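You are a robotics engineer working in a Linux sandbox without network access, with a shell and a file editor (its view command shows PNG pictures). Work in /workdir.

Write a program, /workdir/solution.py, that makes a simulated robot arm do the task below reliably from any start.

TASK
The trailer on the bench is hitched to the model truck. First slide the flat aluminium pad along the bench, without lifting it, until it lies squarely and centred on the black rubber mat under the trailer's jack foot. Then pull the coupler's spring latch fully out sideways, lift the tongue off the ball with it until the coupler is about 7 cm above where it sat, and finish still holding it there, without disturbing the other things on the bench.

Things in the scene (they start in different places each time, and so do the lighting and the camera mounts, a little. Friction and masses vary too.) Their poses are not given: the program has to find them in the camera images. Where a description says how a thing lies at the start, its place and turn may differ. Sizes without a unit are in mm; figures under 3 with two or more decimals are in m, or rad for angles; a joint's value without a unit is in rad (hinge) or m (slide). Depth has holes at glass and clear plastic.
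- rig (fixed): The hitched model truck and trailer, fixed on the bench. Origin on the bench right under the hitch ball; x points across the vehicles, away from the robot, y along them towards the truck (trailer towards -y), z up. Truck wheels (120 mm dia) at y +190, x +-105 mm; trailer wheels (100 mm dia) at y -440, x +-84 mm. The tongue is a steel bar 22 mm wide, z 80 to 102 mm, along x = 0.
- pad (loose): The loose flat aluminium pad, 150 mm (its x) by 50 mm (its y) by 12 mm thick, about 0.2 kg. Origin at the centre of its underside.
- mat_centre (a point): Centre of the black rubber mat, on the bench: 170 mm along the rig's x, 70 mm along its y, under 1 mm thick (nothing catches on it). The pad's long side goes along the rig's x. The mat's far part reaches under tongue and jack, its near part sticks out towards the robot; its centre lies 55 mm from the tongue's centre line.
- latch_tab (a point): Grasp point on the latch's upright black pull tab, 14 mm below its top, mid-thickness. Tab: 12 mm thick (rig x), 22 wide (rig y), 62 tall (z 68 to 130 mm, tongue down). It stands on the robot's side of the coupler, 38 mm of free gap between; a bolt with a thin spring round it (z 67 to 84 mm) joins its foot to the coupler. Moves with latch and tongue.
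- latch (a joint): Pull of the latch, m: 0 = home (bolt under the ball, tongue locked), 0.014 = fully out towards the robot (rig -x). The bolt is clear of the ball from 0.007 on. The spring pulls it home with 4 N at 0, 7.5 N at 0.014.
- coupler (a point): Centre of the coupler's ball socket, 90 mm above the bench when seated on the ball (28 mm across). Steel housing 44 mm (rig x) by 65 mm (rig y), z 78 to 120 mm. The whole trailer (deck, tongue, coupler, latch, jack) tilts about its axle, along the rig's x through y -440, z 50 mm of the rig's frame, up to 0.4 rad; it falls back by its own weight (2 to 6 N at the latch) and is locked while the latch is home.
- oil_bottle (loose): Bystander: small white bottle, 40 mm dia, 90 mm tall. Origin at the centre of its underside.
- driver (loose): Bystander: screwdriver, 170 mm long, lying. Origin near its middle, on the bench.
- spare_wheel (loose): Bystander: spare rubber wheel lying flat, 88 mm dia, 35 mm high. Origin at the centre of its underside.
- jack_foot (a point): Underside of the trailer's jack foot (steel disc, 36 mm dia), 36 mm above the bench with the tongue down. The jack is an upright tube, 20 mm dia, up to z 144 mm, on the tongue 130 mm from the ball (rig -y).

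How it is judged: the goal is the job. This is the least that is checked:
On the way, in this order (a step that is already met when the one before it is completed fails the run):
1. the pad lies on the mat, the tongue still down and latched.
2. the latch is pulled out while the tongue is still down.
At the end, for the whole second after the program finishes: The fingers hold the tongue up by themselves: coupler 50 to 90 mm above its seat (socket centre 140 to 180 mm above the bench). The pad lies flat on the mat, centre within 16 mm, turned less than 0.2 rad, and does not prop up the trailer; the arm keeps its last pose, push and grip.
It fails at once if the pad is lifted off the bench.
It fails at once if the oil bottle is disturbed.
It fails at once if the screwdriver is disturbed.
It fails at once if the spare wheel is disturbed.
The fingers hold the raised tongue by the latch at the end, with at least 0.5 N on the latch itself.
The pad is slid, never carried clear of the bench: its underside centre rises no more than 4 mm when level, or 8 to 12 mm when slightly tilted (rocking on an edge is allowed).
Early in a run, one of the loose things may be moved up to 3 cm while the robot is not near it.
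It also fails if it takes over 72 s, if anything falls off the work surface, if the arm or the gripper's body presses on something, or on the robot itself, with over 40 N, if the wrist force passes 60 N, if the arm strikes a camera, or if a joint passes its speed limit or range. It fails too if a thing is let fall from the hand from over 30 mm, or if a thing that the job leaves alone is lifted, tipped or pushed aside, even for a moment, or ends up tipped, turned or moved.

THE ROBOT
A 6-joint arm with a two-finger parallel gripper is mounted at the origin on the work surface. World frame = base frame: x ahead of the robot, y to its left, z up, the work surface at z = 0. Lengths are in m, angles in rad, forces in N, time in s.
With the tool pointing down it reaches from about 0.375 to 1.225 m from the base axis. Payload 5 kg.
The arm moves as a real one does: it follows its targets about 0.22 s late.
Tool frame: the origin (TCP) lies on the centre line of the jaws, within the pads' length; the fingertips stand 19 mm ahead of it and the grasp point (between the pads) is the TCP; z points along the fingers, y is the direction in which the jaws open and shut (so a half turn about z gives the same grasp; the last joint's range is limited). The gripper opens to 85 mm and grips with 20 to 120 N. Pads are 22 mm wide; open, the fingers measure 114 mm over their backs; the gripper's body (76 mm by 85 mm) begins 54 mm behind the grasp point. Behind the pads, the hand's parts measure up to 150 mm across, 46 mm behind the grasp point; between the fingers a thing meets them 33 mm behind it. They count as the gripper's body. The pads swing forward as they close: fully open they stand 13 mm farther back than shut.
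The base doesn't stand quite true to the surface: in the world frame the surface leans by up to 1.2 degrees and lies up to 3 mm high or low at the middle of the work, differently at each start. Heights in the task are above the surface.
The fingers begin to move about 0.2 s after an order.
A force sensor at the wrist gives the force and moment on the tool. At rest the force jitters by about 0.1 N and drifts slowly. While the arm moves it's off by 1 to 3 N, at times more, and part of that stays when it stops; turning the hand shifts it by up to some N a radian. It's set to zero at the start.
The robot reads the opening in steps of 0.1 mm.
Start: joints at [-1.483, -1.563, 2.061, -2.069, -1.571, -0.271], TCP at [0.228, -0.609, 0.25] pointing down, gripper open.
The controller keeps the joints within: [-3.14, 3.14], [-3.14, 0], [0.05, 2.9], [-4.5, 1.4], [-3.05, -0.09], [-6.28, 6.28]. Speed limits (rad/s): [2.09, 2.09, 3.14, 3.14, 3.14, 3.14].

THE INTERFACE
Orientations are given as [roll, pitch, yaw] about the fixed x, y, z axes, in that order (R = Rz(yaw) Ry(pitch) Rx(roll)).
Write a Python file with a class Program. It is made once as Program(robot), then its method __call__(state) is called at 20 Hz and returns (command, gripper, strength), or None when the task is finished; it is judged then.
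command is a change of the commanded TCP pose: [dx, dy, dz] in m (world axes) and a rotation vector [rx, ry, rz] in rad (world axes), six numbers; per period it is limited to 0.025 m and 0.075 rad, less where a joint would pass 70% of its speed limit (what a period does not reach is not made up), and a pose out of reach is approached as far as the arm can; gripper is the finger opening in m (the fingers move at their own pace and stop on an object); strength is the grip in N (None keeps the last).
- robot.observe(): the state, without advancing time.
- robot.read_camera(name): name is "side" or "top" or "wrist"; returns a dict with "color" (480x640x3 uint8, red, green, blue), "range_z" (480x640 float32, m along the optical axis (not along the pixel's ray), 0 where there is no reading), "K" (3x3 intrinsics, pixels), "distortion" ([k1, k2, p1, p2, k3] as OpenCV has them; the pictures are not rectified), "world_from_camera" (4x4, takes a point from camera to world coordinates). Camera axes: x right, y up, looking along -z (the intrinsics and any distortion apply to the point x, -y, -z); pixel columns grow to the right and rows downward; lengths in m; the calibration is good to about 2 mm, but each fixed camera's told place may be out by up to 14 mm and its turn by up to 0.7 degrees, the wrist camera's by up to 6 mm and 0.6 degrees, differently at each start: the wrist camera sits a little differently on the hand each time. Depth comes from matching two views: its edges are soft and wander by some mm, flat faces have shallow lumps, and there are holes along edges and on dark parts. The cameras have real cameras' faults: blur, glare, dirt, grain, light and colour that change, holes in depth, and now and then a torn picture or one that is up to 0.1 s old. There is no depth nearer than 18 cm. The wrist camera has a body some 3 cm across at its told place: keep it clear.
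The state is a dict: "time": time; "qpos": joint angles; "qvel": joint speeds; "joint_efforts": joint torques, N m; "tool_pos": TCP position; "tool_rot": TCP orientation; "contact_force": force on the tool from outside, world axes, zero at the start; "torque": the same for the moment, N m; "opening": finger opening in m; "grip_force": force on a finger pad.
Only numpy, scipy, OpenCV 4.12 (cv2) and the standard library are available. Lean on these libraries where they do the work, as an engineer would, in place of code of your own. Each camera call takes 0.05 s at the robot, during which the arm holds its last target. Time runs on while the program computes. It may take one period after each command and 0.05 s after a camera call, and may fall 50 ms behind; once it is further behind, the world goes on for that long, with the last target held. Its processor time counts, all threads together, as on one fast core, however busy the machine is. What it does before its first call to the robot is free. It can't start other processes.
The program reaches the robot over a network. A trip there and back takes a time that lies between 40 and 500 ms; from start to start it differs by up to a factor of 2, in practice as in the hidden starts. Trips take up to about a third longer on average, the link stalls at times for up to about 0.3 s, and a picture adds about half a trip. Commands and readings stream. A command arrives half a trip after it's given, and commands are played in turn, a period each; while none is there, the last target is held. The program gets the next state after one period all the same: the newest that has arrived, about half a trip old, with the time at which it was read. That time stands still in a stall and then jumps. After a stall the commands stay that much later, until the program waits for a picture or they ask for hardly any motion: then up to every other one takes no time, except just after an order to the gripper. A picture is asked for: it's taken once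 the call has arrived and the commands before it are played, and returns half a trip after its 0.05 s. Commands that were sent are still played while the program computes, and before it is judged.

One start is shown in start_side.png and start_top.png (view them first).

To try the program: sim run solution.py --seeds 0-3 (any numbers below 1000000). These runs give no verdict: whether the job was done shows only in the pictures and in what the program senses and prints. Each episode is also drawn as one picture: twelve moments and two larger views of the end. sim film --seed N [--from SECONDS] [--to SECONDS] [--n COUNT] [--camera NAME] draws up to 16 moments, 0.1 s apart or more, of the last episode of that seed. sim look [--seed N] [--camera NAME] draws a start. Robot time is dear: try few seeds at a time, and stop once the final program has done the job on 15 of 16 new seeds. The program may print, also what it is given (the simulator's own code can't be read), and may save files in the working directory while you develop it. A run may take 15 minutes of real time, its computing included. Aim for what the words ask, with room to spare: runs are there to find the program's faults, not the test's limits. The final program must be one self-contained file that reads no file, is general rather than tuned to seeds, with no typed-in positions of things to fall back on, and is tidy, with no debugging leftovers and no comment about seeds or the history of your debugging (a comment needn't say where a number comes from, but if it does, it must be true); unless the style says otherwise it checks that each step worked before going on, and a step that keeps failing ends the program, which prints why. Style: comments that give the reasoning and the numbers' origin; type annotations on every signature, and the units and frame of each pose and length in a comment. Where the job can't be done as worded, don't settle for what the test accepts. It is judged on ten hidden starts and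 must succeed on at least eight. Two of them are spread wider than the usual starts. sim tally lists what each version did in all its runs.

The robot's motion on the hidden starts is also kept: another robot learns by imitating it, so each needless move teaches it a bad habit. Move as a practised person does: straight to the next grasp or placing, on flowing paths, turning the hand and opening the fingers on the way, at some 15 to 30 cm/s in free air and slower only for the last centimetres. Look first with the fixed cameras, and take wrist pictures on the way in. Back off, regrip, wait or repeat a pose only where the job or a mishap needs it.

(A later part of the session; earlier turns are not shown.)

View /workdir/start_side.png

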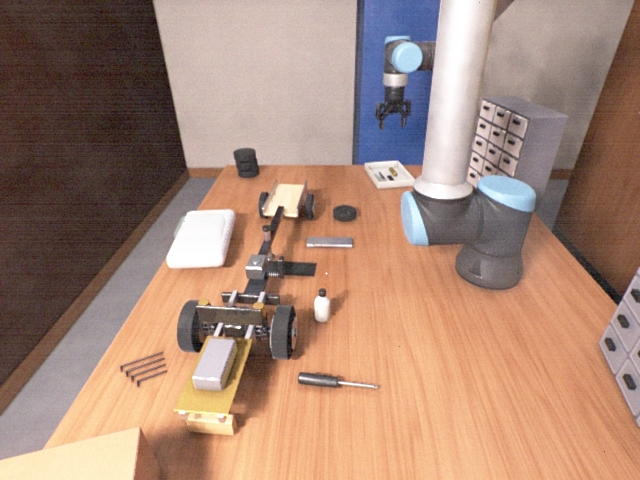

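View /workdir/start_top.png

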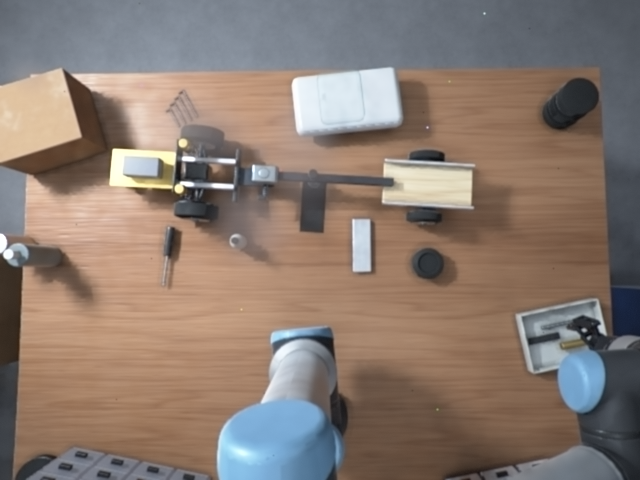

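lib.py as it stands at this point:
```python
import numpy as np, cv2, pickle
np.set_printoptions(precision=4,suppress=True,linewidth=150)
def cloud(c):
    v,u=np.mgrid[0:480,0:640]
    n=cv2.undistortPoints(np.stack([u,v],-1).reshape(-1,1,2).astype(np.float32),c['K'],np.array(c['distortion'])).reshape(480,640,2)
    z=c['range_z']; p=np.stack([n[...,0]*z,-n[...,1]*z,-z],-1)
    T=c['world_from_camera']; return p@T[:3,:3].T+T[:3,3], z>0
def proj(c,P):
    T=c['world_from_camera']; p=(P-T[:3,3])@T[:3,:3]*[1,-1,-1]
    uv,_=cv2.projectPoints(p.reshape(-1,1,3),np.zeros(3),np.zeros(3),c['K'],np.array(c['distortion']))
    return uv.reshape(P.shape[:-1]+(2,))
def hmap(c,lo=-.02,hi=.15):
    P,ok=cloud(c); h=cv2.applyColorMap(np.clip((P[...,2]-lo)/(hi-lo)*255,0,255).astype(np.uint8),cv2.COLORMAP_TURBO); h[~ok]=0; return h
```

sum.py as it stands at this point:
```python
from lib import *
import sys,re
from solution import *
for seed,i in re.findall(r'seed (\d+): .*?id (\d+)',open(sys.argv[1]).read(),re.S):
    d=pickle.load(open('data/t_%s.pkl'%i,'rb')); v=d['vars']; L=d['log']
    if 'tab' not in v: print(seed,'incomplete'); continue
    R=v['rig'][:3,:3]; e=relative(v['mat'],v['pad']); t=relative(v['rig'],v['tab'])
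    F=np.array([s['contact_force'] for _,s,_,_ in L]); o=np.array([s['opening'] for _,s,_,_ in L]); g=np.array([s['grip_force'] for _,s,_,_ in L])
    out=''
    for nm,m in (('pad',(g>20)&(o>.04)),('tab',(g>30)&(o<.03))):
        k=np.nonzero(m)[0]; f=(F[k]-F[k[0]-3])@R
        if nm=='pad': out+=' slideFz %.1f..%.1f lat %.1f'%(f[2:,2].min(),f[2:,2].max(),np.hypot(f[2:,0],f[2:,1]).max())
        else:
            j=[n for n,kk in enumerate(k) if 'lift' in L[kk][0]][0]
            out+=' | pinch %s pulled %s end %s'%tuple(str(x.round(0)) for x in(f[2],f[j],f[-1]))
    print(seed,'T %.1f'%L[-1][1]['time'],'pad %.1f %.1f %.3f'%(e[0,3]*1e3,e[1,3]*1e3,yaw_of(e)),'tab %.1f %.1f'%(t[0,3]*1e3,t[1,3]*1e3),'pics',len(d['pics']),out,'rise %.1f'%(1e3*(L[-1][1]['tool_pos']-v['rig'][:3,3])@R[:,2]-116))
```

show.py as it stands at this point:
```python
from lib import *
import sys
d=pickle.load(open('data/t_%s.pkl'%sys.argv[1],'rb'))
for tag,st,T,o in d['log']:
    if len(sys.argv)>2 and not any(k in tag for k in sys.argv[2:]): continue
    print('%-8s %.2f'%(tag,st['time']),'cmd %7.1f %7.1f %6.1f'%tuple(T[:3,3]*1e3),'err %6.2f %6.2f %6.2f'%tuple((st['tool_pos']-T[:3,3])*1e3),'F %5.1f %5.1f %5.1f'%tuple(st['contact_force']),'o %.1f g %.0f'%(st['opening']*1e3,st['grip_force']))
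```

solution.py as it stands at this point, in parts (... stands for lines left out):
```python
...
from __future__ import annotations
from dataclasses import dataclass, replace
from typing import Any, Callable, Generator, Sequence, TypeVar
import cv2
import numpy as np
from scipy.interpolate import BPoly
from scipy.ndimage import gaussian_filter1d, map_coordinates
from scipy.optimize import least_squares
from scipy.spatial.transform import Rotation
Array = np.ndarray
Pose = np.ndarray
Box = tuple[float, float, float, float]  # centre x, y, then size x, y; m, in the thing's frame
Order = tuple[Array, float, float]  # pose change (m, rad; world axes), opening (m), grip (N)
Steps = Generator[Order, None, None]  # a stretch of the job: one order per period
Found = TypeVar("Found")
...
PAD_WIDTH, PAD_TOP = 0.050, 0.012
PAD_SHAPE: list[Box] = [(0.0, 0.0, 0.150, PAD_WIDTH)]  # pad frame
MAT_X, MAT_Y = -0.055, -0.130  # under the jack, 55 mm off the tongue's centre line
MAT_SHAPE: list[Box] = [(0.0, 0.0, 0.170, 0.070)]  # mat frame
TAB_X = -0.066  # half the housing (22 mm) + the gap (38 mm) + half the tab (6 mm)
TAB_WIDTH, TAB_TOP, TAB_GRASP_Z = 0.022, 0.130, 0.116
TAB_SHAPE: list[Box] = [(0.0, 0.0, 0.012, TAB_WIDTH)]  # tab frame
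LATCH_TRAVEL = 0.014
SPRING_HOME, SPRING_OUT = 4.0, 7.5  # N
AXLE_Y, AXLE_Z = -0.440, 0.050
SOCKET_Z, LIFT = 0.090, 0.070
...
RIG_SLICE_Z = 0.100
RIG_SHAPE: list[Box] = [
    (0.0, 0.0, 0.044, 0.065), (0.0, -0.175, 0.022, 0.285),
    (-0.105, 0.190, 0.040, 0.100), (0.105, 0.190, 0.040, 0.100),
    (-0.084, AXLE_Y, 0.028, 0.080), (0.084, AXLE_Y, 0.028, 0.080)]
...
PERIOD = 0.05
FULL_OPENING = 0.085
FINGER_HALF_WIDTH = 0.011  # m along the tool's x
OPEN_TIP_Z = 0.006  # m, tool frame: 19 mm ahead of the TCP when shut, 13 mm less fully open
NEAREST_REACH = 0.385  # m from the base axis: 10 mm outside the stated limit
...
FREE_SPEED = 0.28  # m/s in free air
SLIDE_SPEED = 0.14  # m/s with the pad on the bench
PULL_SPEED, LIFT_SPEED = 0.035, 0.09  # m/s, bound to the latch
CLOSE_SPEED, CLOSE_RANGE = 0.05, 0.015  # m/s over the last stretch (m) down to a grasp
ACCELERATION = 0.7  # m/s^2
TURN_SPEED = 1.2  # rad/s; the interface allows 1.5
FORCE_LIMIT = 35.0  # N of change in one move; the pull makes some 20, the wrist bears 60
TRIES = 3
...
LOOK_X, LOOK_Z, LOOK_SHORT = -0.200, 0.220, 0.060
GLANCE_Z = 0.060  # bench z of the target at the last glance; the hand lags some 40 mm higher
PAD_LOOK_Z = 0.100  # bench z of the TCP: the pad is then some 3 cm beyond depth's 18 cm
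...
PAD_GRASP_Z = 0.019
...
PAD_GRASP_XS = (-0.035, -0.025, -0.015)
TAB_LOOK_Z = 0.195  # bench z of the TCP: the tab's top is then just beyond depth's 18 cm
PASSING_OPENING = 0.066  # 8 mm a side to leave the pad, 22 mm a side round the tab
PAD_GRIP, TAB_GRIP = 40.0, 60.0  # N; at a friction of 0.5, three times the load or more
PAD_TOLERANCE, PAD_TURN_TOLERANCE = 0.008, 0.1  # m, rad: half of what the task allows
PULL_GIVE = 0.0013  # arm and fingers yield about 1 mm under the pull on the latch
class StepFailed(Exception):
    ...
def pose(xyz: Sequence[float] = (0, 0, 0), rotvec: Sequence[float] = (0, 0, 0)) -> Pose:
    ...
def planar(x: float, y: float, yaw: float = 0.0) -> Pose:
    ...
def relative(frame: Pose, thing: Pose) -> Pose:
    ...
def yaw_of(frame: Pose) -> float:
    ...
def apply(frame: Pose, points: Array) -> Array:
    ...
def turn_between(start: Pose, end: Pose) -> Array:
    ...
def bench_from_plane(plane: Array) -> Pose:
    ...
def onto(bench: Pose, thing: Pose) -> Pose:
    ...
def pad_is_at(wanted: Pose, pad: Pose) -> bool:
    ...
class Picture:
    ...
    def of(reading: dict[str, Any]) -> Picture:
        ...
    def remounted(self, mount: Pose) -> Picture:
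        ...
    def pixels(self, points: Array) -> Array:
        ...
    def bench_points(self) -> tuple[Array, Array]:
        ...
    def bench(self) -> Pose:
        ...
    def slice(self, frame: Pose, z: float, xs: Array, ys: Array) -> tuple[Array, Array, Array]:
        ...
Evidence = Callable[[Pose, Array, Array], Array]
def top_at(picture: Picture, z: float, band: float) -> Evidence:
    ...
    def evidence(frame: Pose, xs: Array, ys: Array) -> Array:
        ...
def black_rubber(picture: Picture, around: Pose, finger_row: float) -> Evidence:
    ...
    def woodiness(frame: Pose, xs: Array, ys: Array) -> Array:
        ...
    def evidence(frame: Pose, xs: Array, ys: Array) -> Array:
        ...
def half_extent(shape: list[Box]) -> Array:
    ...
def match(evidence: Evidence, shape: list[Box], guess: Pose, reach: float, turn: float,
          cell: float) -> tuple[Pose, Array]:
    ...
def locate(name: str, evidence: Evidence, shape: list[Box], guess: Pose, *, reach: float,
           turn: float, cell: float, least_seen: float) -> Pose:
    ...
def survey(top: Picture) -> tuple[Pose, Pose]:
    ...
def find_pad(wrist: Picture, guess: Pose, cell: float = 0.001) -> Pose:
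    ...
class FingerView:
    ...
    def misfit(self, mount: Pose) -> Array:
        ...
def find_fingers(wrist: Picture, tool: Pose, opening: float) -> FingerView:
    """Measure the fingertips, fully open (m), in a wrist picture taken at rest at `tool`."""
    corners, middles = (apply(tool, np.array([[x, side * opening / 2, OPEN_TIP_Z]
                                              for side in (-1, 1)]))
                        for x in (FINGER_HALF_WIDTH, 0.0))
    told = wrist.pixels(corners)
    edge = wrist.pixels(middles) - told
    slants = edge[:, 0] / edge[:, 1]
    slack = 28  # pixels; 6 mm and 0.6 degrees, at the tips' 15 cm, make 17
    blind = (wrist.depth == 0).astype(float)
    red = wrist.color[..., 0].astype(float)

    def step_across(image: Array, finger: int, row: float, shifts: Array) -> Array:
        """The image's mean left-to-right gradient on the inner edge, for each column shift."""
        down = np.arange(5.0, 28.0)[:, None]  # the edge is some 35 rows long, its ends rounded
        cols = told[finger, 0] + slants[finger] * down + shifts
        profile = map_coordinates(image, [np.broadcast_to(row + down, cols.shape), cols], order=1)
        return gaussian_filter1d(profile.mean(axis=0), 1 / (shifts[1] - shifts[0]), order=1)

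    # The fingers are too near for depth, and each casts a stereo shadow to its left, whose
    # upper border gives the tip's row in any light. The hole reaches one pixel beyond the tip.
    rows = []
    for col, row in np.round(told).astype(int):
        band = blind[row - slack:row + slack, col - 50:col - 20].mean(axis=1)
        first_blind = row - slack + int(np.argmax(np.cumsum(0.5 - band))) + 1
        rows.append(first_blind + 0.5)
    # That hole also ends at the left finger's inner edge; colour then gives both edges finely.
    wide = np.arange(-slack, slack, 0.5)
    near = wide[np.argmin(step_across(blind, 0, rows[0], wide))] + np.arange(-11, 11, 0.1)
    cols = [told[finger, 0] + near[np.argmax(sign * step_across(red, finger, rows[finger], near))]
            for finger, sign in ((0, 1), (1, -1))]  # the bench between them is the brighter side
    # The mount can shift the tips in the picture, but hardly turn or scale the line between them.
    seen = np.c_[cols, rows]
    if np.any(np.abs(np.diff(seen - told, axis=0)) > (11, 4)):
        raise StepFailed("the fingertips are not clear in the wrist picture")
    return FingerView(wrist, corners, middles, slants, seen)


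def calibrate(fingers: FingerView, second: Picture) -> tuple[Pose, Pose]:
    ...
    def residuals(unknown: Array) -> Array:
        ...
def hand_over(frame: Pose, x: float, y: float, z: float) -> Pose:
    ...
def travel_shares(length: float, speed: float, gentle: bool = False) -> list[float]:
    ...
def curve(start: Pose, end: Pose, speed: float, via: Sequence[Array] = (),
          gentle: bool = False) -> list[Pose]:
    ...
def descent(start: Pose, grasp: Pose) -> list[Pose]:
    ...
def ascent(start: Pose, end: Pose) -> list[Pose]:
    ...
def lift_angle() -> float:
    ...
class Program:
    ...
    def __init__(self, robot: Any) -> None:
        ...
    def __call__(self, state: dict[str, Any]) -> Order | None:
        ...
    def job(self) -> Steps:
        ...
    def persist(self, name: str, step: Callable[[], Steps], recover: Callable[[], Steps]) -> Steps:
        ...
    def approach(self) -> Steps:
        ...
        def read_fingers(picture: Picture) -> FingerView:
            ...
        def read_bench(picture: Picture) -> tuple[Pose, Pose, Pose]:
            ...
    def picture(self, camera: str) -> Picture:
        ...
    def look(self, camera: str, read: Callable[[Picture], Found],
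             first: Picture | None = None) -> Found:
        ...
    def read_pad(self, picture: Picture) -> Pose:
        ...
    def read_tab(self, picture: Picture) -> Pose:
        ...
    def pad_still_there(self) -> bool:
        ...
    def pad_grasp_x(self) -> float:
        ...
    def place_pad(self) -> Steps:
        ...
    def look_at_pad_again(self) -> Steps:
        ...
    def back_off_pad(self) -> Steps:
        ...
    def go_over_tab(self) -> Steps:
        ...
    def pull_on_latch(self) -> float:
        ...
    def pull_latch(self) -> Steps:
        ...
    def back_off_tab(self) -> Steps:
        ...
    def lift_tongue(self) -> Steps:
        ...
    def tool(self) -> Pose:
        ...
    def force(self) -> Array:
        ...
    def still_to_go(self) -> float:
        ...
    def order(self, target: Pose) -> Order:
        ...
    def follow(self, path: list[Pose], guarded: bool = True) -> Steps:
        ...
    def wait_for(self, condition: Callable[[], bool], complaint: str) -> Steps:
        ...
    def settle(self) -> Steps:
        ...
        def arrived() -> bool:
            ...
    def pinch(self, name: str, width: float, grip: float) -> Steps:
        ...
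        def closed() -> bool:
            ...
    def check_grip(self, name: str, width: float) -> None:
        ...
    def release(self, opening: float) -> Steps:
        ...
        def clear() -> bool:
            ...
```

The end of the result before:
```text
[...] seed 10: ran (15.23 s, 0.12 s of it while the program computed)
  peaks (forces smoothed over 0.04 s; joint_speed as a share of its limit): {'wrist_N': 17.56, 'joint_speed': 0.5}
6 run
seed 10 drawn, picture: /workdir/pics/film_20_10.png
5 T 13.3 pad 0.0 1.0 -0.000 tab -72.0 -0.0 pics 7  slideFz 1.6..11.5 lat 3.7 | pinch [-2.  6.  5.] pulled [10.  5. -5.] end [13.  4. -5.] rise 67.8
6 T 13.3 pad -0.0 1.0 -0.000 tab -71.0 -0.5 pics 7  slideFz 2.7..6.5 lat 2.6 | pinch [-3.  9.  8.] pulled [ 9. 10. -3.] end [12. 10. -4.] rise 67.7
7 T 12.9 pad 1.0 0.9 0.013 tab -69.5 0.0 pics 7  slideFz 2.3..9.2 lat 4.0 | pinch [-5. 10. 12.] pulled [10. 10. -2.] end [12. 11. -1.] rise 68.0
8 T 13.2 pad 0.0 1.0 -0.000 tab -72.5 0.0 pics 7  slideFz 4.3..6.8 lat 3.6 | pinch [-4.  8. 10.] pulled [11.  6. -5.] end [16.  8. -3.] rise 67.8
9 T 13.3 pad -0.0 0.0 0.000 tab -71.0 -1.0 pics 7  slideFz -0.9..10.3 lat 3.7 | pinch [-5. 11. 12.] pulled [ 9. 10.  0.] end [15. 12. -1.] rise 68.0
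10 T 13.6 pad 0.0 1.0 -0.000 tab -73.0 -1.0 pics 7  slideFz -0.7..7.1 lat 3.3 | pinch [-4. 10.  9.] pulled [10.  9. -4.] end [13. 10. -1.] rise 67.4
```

```bash
cd /workdir; cat > off4.py <<'E'
from lib import *
import re,solution as S,per0
from solution import *
om=S.match; log=[]
def m(*a):
    r=om(*a); log.append('%.2f/%.2f'%(np.mean(r[1]>0),np.mean(r[1]<0))); return r
S.match=m
def tool(st): return pose(st['tool_pos'],Rotation.from_euler('xyz',st['tool_rot']).as_rotvec())
rows=[]
for seed,i in re.findall(r'seed (\d+): .*?id (\d+)',open('out.txt').read(),re.S):
    d=pickle.load(open('data/t_%s.pkl'%i,'rb')); v=d['vars']; P=[Picture.of(c) for _,c,_ in d['pics']]; st=d['pics'][1][2]; log.clear()
    rig,pad=survey(P[0]);F=find_fingers(P[1],tool(st),st['opening']);mount,bench=calibrate(F,P[2])
    g=onto(bench,rig)@planar(MAT_X,MAT_Y);p=P[2].remounted(mount)
    mat=locate('m',black_rubber(p,g,F.seen[:,1].min()-8),MAT_SHAPE,g,reach=.045,turn=0,cell=.001,least_seen=.1)
    pad2=find_pad(p,onto(bench,pad)); q=P[3].remounted(mount); e=onto(q.bench(),pad2); gl=relative(e,find_pad(q,e,.002))
    q=P[4].remounted(mount); find_pad(q,mat); locate('t',top_at(q,TAB_TOP,.003),TAB_SHAPE,v['rig']@planar(TAB_X,0),reach=.015,turn=0,cell=.0005,least_seen=.1)
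    # tongue height near rig y=-0.22 from the top camera, before and after
    hs=[]
    for k in (0,5):
        Q=apply(np.linalg.inv(rig),per0.cloud(d['pics'][k][1])); Q=Q[(abs(Q[:,0])<.007)&(abs(Q[:,1]+.24)<.03)&(Q[:,2]>.07)&(Q[:,2]<.2)]; hs.append(np.median(Q[:,2]))
    print(seed,log[1::2],'top err',(relative(g,mat)[:2,3]*1e3).round(),(relative(pad,pad2)[:2,3]*1e3).round(),'glance',(gl[:2,3]*1e3).round(),round(yaw_of(gl),2),'mount',(mount[:3,3]*1e3).round(1),'coupler rise ~%.0f'%((hs[1]-hs[0])*.44/.2*1e3))
    rows.append(np.hstack([P[k].color[90:330,60:540,::-1] for k in (0,5)]+[cv2.resize(P[k].color[...,::-1],(320,240)) for k in (2,6)]))
cv2.imwrite('m.png',np.vstack(rows))
E
python3 off4.py
```

View /workdir/m.png

```text
5 ['0.92/0.05', '0.89/0.07', '0.51/0.01', '0.99/0.01', '0.93/0.01', '0.84/0.00', '0.92/0.04'] top err [4. 1.] [-1. -2.] glance [0. 2.] 0.0 mount [-0.4  2.4 -2.7] coupler rise ~70
6 ['0.91/0.04', '0.87/0.09', '0.45/0.01', '0.95/0.02', '0.95/0.01', '0.88/0.00', '0.88/0.06'] top err [6. 3.] [-1.  3.] glance [-0.  0.] -0.02 mount [-0.9 -3.1  2.5] coupler rise ~73
7 ['0.88/0.05', '0.92/0.05', '0.38/0.00', '0.98/0.01', '0.94/0.00', '0.86/0.01', '0.94/0.01'] top err [ 2. -0.] [-5.  2.] glance [0. 0.] 0.02 mount [ 3.4 -1.9 -0.4] coupler rise ~69
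8 ['0.86/0.07', '0.89/0.07', '0.70/0.00', '0.97/0.02', '0.95/0.00', '0.87/0.00', '0.92/0.02'] top err [3. 4.] [-3.  6.] glance [0. 0.] 0.0 mount [ 3.7 -3.9 -0.9] coupler rise ~68
9 ['0.92/0.04', '0.88/0.09', '0.43/0.00', '0.98/0.01', '0.96/0.01', '0.88/0.00', '0.94/0.00'] top err [-12.  -5.] [-17.  -1.] glance [ 0. -0.] 0.03 mount [-1.  -3.4  0.2] coupler rise ~70
10 ['0.92/0.05', '0.88/0.09', '0.76/0.01', '0.97/0.03', '0.93/0.00', '0.87/0.00', '0.93/0.01'] top err [ 5. -2.] [-0. -5.] glance [-0. -0.] 0.02 mount [ 4.5 -4.7 -5.1] coupler rise ~70
```

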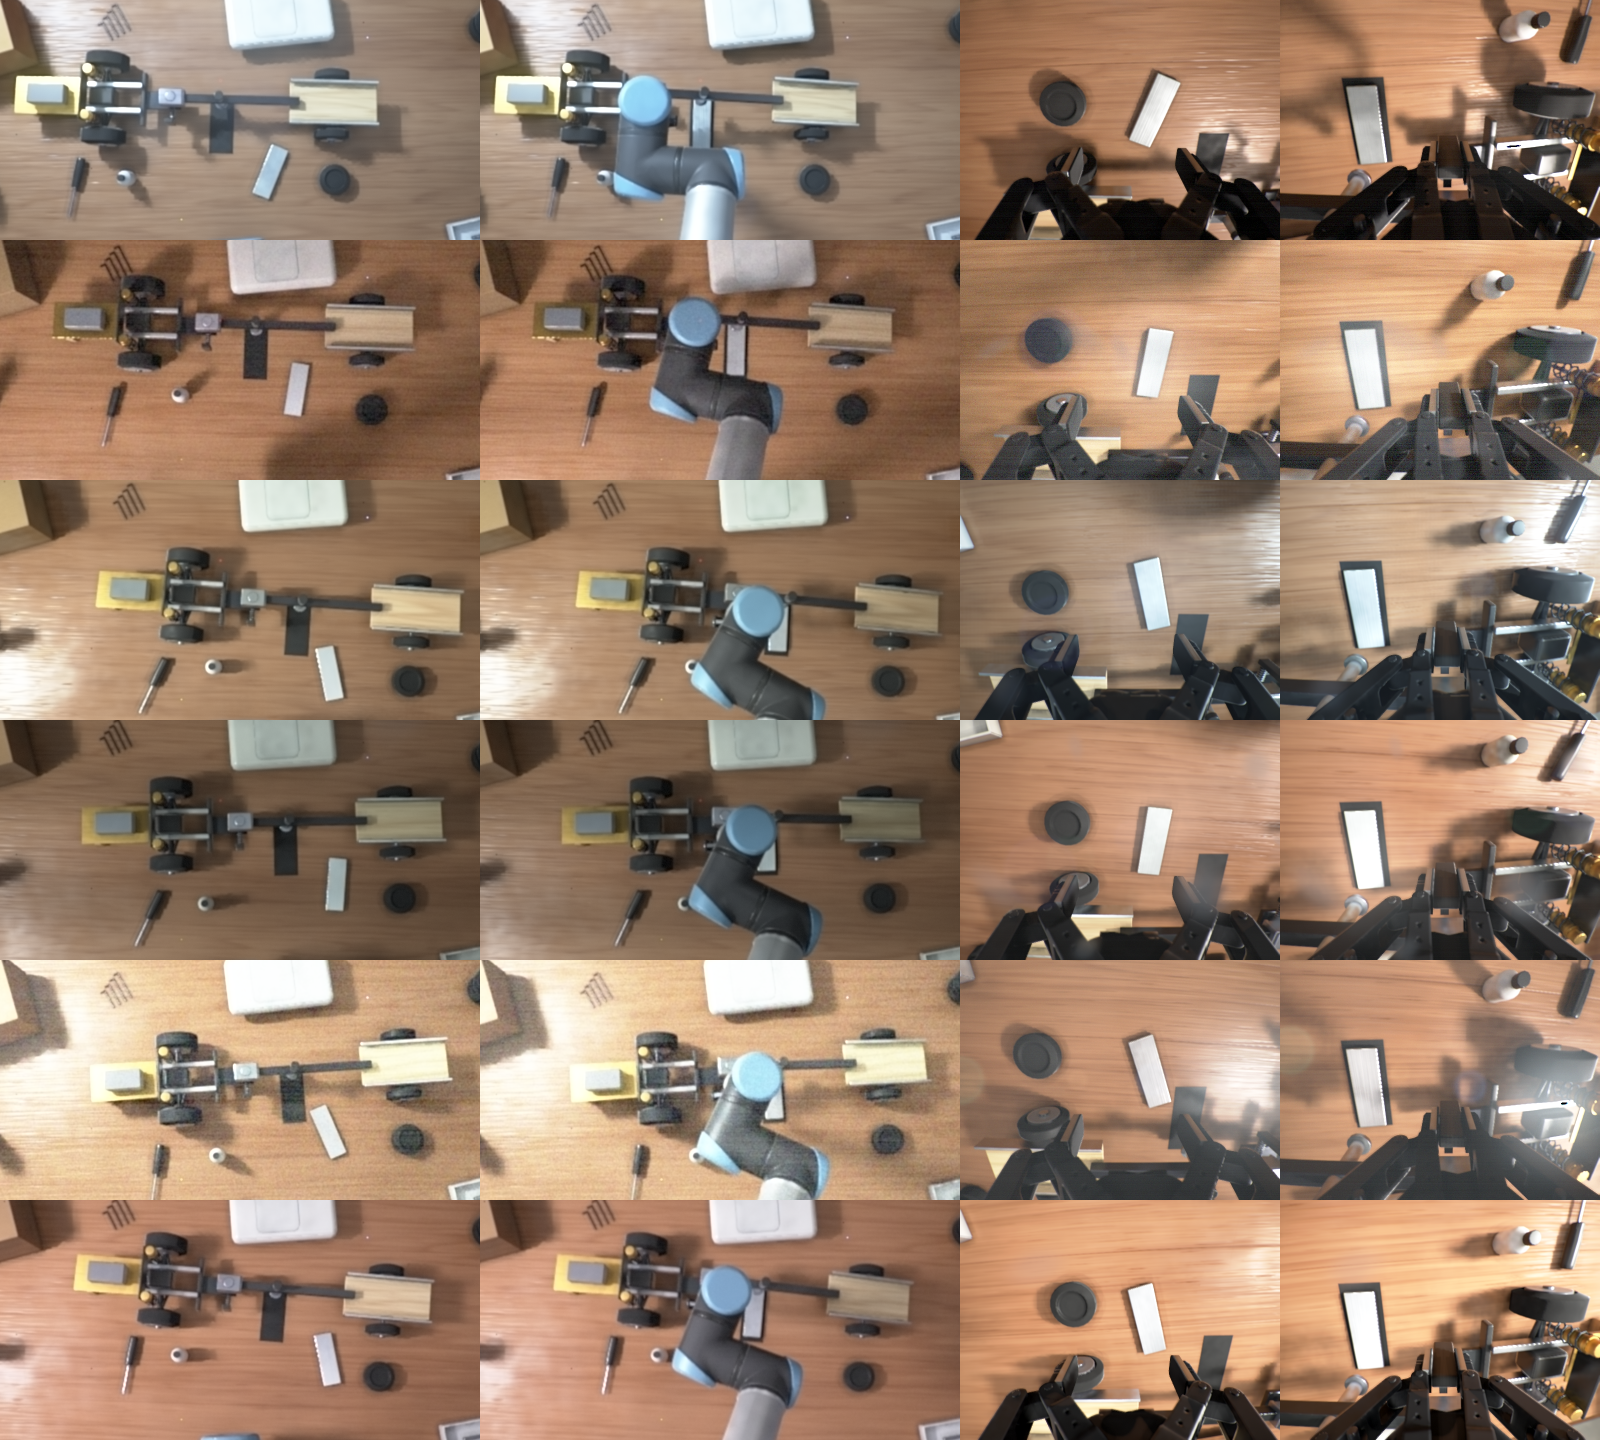

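```bash
cd /workdir; cat > off5.py <<'E'
from lib import *
import glob
from solution import *
def tool(st): return pose(st['tool_pos'],Rotation.from_euler('xyz',st['tool_rot']).as_rotvec())
ims=[]
for f in sorted(glob.glob('data/t_*')):
    d=pickle.load(open(f,'rb')); c,st=d['pics'][1][1:]; P=Picture.of(c); F=find_fingers(P,tool(st),st['opening'])
    r=np.arange(int(F.seen[0,1])+5,int(F.seen[0,1])+28); e=F.seen[0,0]+F.slants[0]*(r-F.seen[0,1])
    b=[int(x)-6+np.argmax(P.depth[y,int(x)-6:]>0)-.5-x for y,x in zip(r,e)]
    # right finger: outer silhouette in the depth mask, relative to its colour edge
    r2=int(F.seen[1,1]+.5)+np.array([3,6,9,20,30,40]); x=int(F.seen[1,0])
    o=[x+np.argmax(P.depth[y,x:]>0)-.5-F.seen[1,0] for y in r2]
    print(f,F.seen.ravel().round(1),'mask-colour %.2f'%np.mean(b),np.round(o,1))
    im=P.color[200:440,60:500,::-1].copy(); ims.append(im)
while len(ims)%4: ims.append(ims[0]*0)
cv2.imwrite('m.png',np.vstack([np.hstack(ims[i:i+4]) for i in range(0,len(ims),4)]))
E
python3 off5.py
```

View /workdir/m.png

```text
data/t_256349.pkl [241.3 300.5 429.3 299.5] mask-colour 0.59 [22.2 23.2 25.2 43.2 50.2 59.2]
data/t_277363.pkl [234.3 311.5 428.1 312.5] mask-colour 0.73 [21.4 24.4 26.4 42.4 49.4 56.4]
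data/t_286866.pkl [242.2 315.5 432.3 316.5] mask-colour 0.48 [22.2 23.2 25.2 43.2 51.2 57.2]
data/t_294522.pkl [232.9 311.5 421.1 310.5] mask-colour 0.63 [21.4 22.4 23.4 42.4 48.4 56.4]
data/t_362022.pkl [234.8 309.5 429.6 308.5] mask-colour 0.65 [21.9 22.9 24.9 42.9 51.9 57.9]
data/t_408326.pkl [242.8 316.5 436.7 315.5] mask-colour 0.67 [23.8 24.8 26.8 44.8 52.8 59.8]
data/t_432850.pkl [238.1 309.5 434.4 308.5] mask-colour 0.51 [21.1 23.1 27.1 44.1 52.1 59.1]
data/t_541823.pkl [242.9 295.5 434.5 296.5] mask-colour 0.78 [22. 24. 26. 45. 53. 60.]
data/t_65667.pkl [243.8 308.5 438.7 308.5] mask-colour 0.59 [21.8 23.8 25.8 44.8 52.8 58.8]
data/t_71237.pkl [241.  312.5 439.3 311.5] mask-colour 0.58 [23.2 24.2 27.2 45.2 52.2 61.2]
data/t_975173.pkl [230.1 313.5 423.5 312.5] mask-colour 0.64 [21. 22. 24. 42. 49. 56.]
```

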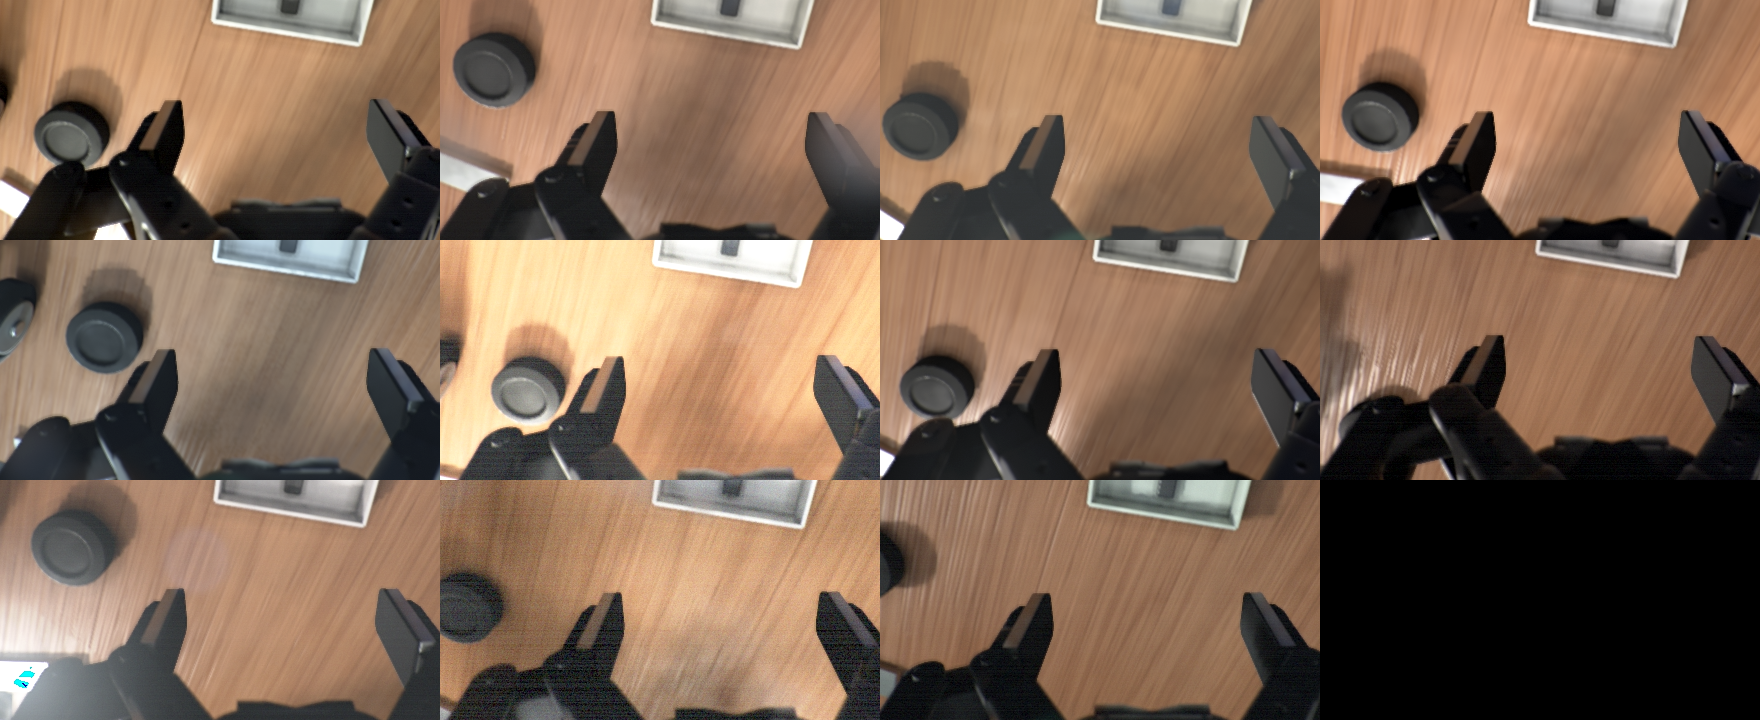

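```bash
cd /workdir; python3 - <<'E'
s=open('solution.py').read()
a=s.index("    # The fingers are too near for depth"); b=s.index("    # The mount can shift the tips")
s=s[:a]+'''    # The fingers are too near for depth, and each casts a stereo shadow to its left, whose
    # upper border gives the tip's row in any light. The hole reaches one pixel beyond the tip.
    # A row counts as shadow if 80% blind: black rubber behind it has only scattered holes.
    rows = []
    for col, row in np.round(told).astype(int):
        band = blind[row - slack:row + slack, col - 42:col - 18].mean(axis=1)
        first_blind = row - slack + int(np.argmax(np.cumsum(0.8 - band))) + 1
        rows.append(first_blind + 0.5)
    # The hole also ends at the left finger's inner edge (measured: 0.6 pixel beyond it), even
    # with the black spare wheel behind. The right one's lies in its own shadow: use colour.
    shifts = np.arange(-slack, slack, 0.1)
    left = shifts[np.argmin(step_across(blind, 0, rows[0], shifts))] - 0.6
    shifts = left + np.arange(-12, 12, 0.1)
    right = shifts[np.argmin(step_across(red, 1, rows[1], shifts))]
'''+s[b:]
s=s.replace("seen = np.c_[cols, rows]","seen = np.c_[told[:, 0] + (left, right), rows]")
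open('solution.py','w').write(s)
E
python3 off5.py | cut -c1-70; awk 'length>100' solution.py; sim run solution.py --seeds 100-107
```

```text
data/t_256349.pkl [241.3 300.5 429.3 299.5] mask-colour 0.59 [22.2 23.
data/t_277363.pkl [234.4 311.5 428.1 312.5] mask-colour 0.63 [21.4 24.
data/t_286866.pkl [242.  315.5 432.3 316.5] mask-colour 0.68 [22.2 23.
data/t_294522.pkl [232.9 311.5 421.1 310.5] mask-colour 0.63 [21.4 22.
data/t_362022.pkl [234.8 309.5 429.6 308.5] mask-colour 0.65 [21.9 22.
data/t_408326.pkl [242.8 316.5 436.7 315.5] mask-colour 0.67 [23.8 24.
data/t_432850.pkl [238.  309.5 434.4 308.5] mask-colour 0.61 [21.1 23.
data/t_541823.pkl [243.  295.5 434.5 296.5] mask-colour 0.68 [22. 24. 
data/t_65667.pkl [243.8 308.5 438.7 308.5] mask-colour 0.59 [21.8 23.8
data/t_71237.pkl [241.  312.5 439.3 311.5] mask-colour 0.58 [23.2 24.2
data/t_975173.pkl [230.1 313.5 423.5 312.5] mask-colour 0.64 [21. 22. 
seed 100: ran (14.55 s, 0.06 s of it while the program computed)
  peaks (forces smoothed over 0.04 s; joint_speed as a share of its limit): {'wrist_N': 16.07, 'joint_speed': 0.54}
  printed:
    Done: the pad lies 1 mm and 0.00 rad off the mat's centre; the tongue is held up, its latch pulled with 13 N.
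seed 101: ran (14.57 s, 0.07 s of it while the program computed)
  peaks (forces smoothed over 0.04 s; joint_speed as a share of its limit): {'wrist_N': 16.64, 'joint_speed': 0.52}
  printed:
    Done: the pad lies 1 mm and 0.00 rad off the mat's centre; the tongue is held up, its latch pulled with 12 N.
seed 102: ran (14.53 s, 0.08 s of it while the program computed)
  peaks (forces smoothed over 0.04 s; joint_speed as a share of its limit): {'wrist_N': 21.56, 'joint_speed': 0.47}
  printed:
    Done: the pad lies 1 mm and 0.00 rad off the mat's centre; the tongue is held up, its latch pulled with 15 N.
seed 103: ran (14.67 s, 0.07 s of it while the program computed)
  peaks (forces smoothed over 0.04 s; joint_speed as a share of its limit): {'wrist_N': 15.82, 'joint_speed': 0.48}
  printed:
    Done: the pad lies 1 mm and 0.00 rad off the mat's centre; the tongue is held up, its latch pulled with 14 N.
seed 104: ran (14.16 s, 0.07 s of it while the program computed)
  peaks (forces smoothed over 0.04 s; joint_speed as a share of its limit): {'wrist_N': 16.5, 'joint_speed': 0.53}
  printed:
    Done: the pad lies 1 mm and 0.01 rad off the mat's centre; the tongue is held up, its latch pulled with 12 N.
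seed 105: ran (14.77 s, 0.07 s of it while the program computed)
  peaks (forces smoothed over 0.04 s; joint_speed as a share of its limit): {'wrist_N': 17.08, 'joint_speed': 0.54}
  printed:
    Done: the pad lies 1 mm and 0.00 rad off the mat's centre; the tongue is held up, its latch pulled with 13 N.
seed 106: ran (14.9 s, 0.09 s of it while the program computed)
  peaks (forces smoothed over 0.04 s; joint_speed as a share of its limit): {'wrist_N': 16.82, 'joint_speed': 0.45}
  printed:
    Done: the pad lies 1 mm and 0.01 rad off the mat's centre; the tongue is held up, its latch pulled with 15 N.
seed 107: ran (14.79 s, 0.16 s of it while the program computed)
  peaks (forces smoothed over 0.04 s; joint_speed as a share of its limit): {'wrist_N': 16.25, 'joint_speed': 0.52}
  printed:
    Done: the pad lies 0 mm and 0.00 rad off the mat's centre; the tongue is held up, its latch pulled with 12 N.
seed 100 drawn, picture: /workdir/pics/film_28_100.png
seed 101 drawn, picture: /workdir/pics/film_28_101.png
seed 102 drawn, picture: /workdir/pics/film_28_102.png
seed 103 drawn, picture: /workdir/pics/film_28_103.png
seed 104 drawn, picture: /workdir/pics/film_28_104.png
seed 105 drawn, picture: /workdir/pics/film_28_105.png
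seed 106 drawn, picture: /workdir/pics/film_28_106.png
seed 107 drawn, picture: /workdir/pics/film_28_107.png
8 run
```

```bash
cd /workdir; sim run solution.py --seeds 108-115 | grep -v 'printed:\|drawn'; python3 -c "
import cv2,glob,numpy as np
ims=[]
for s in range(100,116):
    im=cv2.imread(glob.glob(f'pics/film_*_{s}.png')[0])
    a=cv2.resize(im[675:,:600],(300,225)); b=cv2.resize(im[490:640,930:1130],(300,225),interpolation=cv2.INTER_CUBIC)
    cv2.putText(a,str(s),(5,220),0,.6,(0,255,255),2); ims.append(np.hstack([a,b]))
ims+= [ims[0]*0]*2
cv2.imwrite('m.png',np.vstack([np.hstack(ims[i:i+3]) for i in range(0,18,3)]))"; sim tally
```

View /workdir/m.png

```text
seed 108: ran (15.02 s, 0.08 s of it while the program computed)
  peaks (forces smoothed over 0.04 s; joint_speed as a share of its limit): {'wrist_N': 14.77, 'joint_speed': 0.54}
    Done: the pad lies 1 mm and 0.00 rad off the mat's centre; the tongue is held up, its latch pulled with 11 N.
seed 109: ran (15.14 s, 0.1 s of it while the program computed)
  peaks (forces smoothed over 0.04 s; joint_speed as a share of its limit): {'wrist_N': 15.87, 'joint_speed': 0.54}
    Done: the pad lies 1 mm and 0.01 rad off the mat's centre; the tongue is held up, its latch pulled with 11 N.
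seed 110: ran (14.71 s, 0.07 s of it while the program computed)
  peaks (forces smoothed over 0.04 s; joint_speed as a share of its limit): {'wrist_N': 16.36, 'joint_speed': 0.53}
    Done: the pad lies 1 mm and 0.00 rad off the mat's centre; the tongue is held up, its latch pulled with 14 N.
seed 111: ran (15.18 s, 0.07 s of it while the program computed)
  peaks (forces smoothed over 0.04 s; joint_speed as a share of its limit): {'wrist_N': 16.93, 'joint_speed': 0.53}
    Done: the pad lies 1 mm and 0.00 rad off the mat's centre; the tongue is held up, its latch pulled with 14 N.
seed 112: ran (14.82 s, 0.07 s of it while the program computed)
  peaks (forces smoothed over 0.04 s; joint_speed as a share of its limit): {'wrist_N': 19.01, 'joint_speed': 0.55}
    Done: the pad lies 1 mm and 0.01 rad off the mat's centre; the tongue is held up, its latch pulled with 10 N.
seed 113: ran (13.92 s, 0.07 s of it while the program computed)
  peaks (forces smoothed over 0.04 s; joint_speed as a share of its limit): {'wrist_N': 16.55, 'joint_speed': 0.54}
    Done: the pad lies 1 mm and 0.00 rad off the mat's centre; the tongue is held up, its latch pulled with 14 N.
seed 114: ran (14.13 s, 0.05 s of it while the program computed)
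  peaks (forces smoothed over 0.04 s; joint_speed as a share of its limit): {'wrist_N': 18.93, 'joint_speed': 0.47}
    Done: the pad lies 1 mm and 0.01 rad off the mat's centre; the tongue is held up, its latch pulled with 15 N.
seed 115: ran (15.32 s, 0.08 s of it while the program computed)
  peaks (forces smoothed over 0.04 s; joint_speed as a share of its limit): {'wrist_N': 15.92, 'joint_speed': 0.53}
    Done: the pad lies 1 mm and 0.01 rad off the mat's centre; the tongue is held up, its latch pulled with 12 N.
8 run
version 1, rec0.py: 1 runs, on seeds 0; peak wrist force 0 N, highest fall 0 mm, largest shift of a thing to be left alone 0 mm
version 2, rec1.py: 6 runs, on seeds 0-5; peak wrist force 1 N, highest fall 0 mm, largest shift of a thing to be left alone 0 mm
version 3, t.py: 2 runs, on seeds 0-1; peak wrist force 61 N, highest fall 0 mm, largest shift of a thing to be left alone 0 mm
version 4, t.py: 4 runs, on seeds 0-3; peak wrist force 17 N, highest fall 0 mm, largest shift of a thing to be left alone 0 mm
version 5, tf.py: 1 runs, on seeds 4; peak wrist force 17 N, highest fall 0 mm, largest shift of a thing to be left alone 0 mm
version 6, t.py: 6 runs, on seeds 5-10; peak wrist force 19 N, highest fall 0 mm, largest shift of a thing to be left alone 0 mm
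version 7, solution.py as it stands: 16 runs, on seeds 100-115; peak wrist force 22 N, highest fall 0 mm, largest shift of a thing to be left alone 0 mm
```

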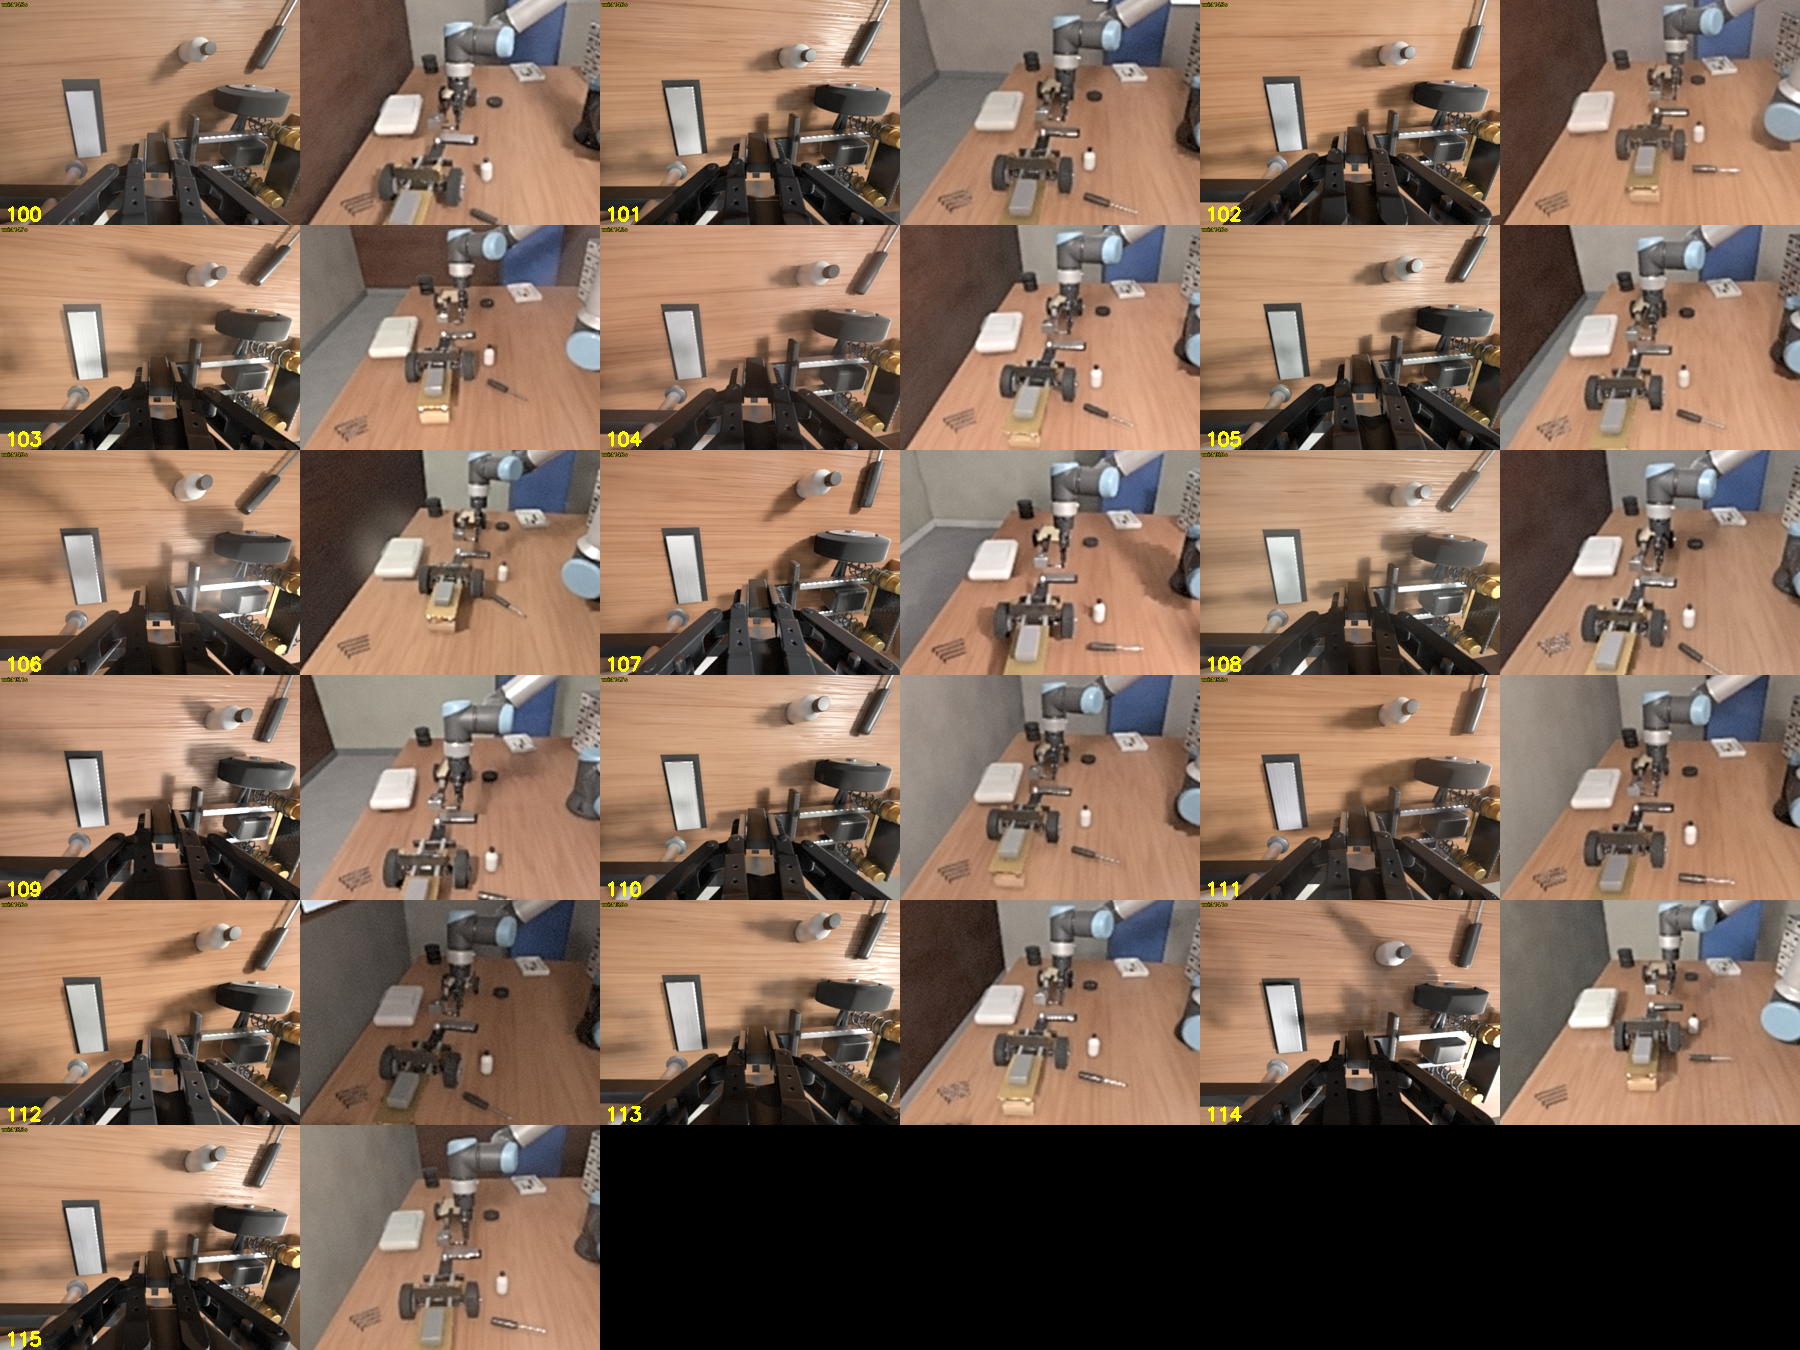

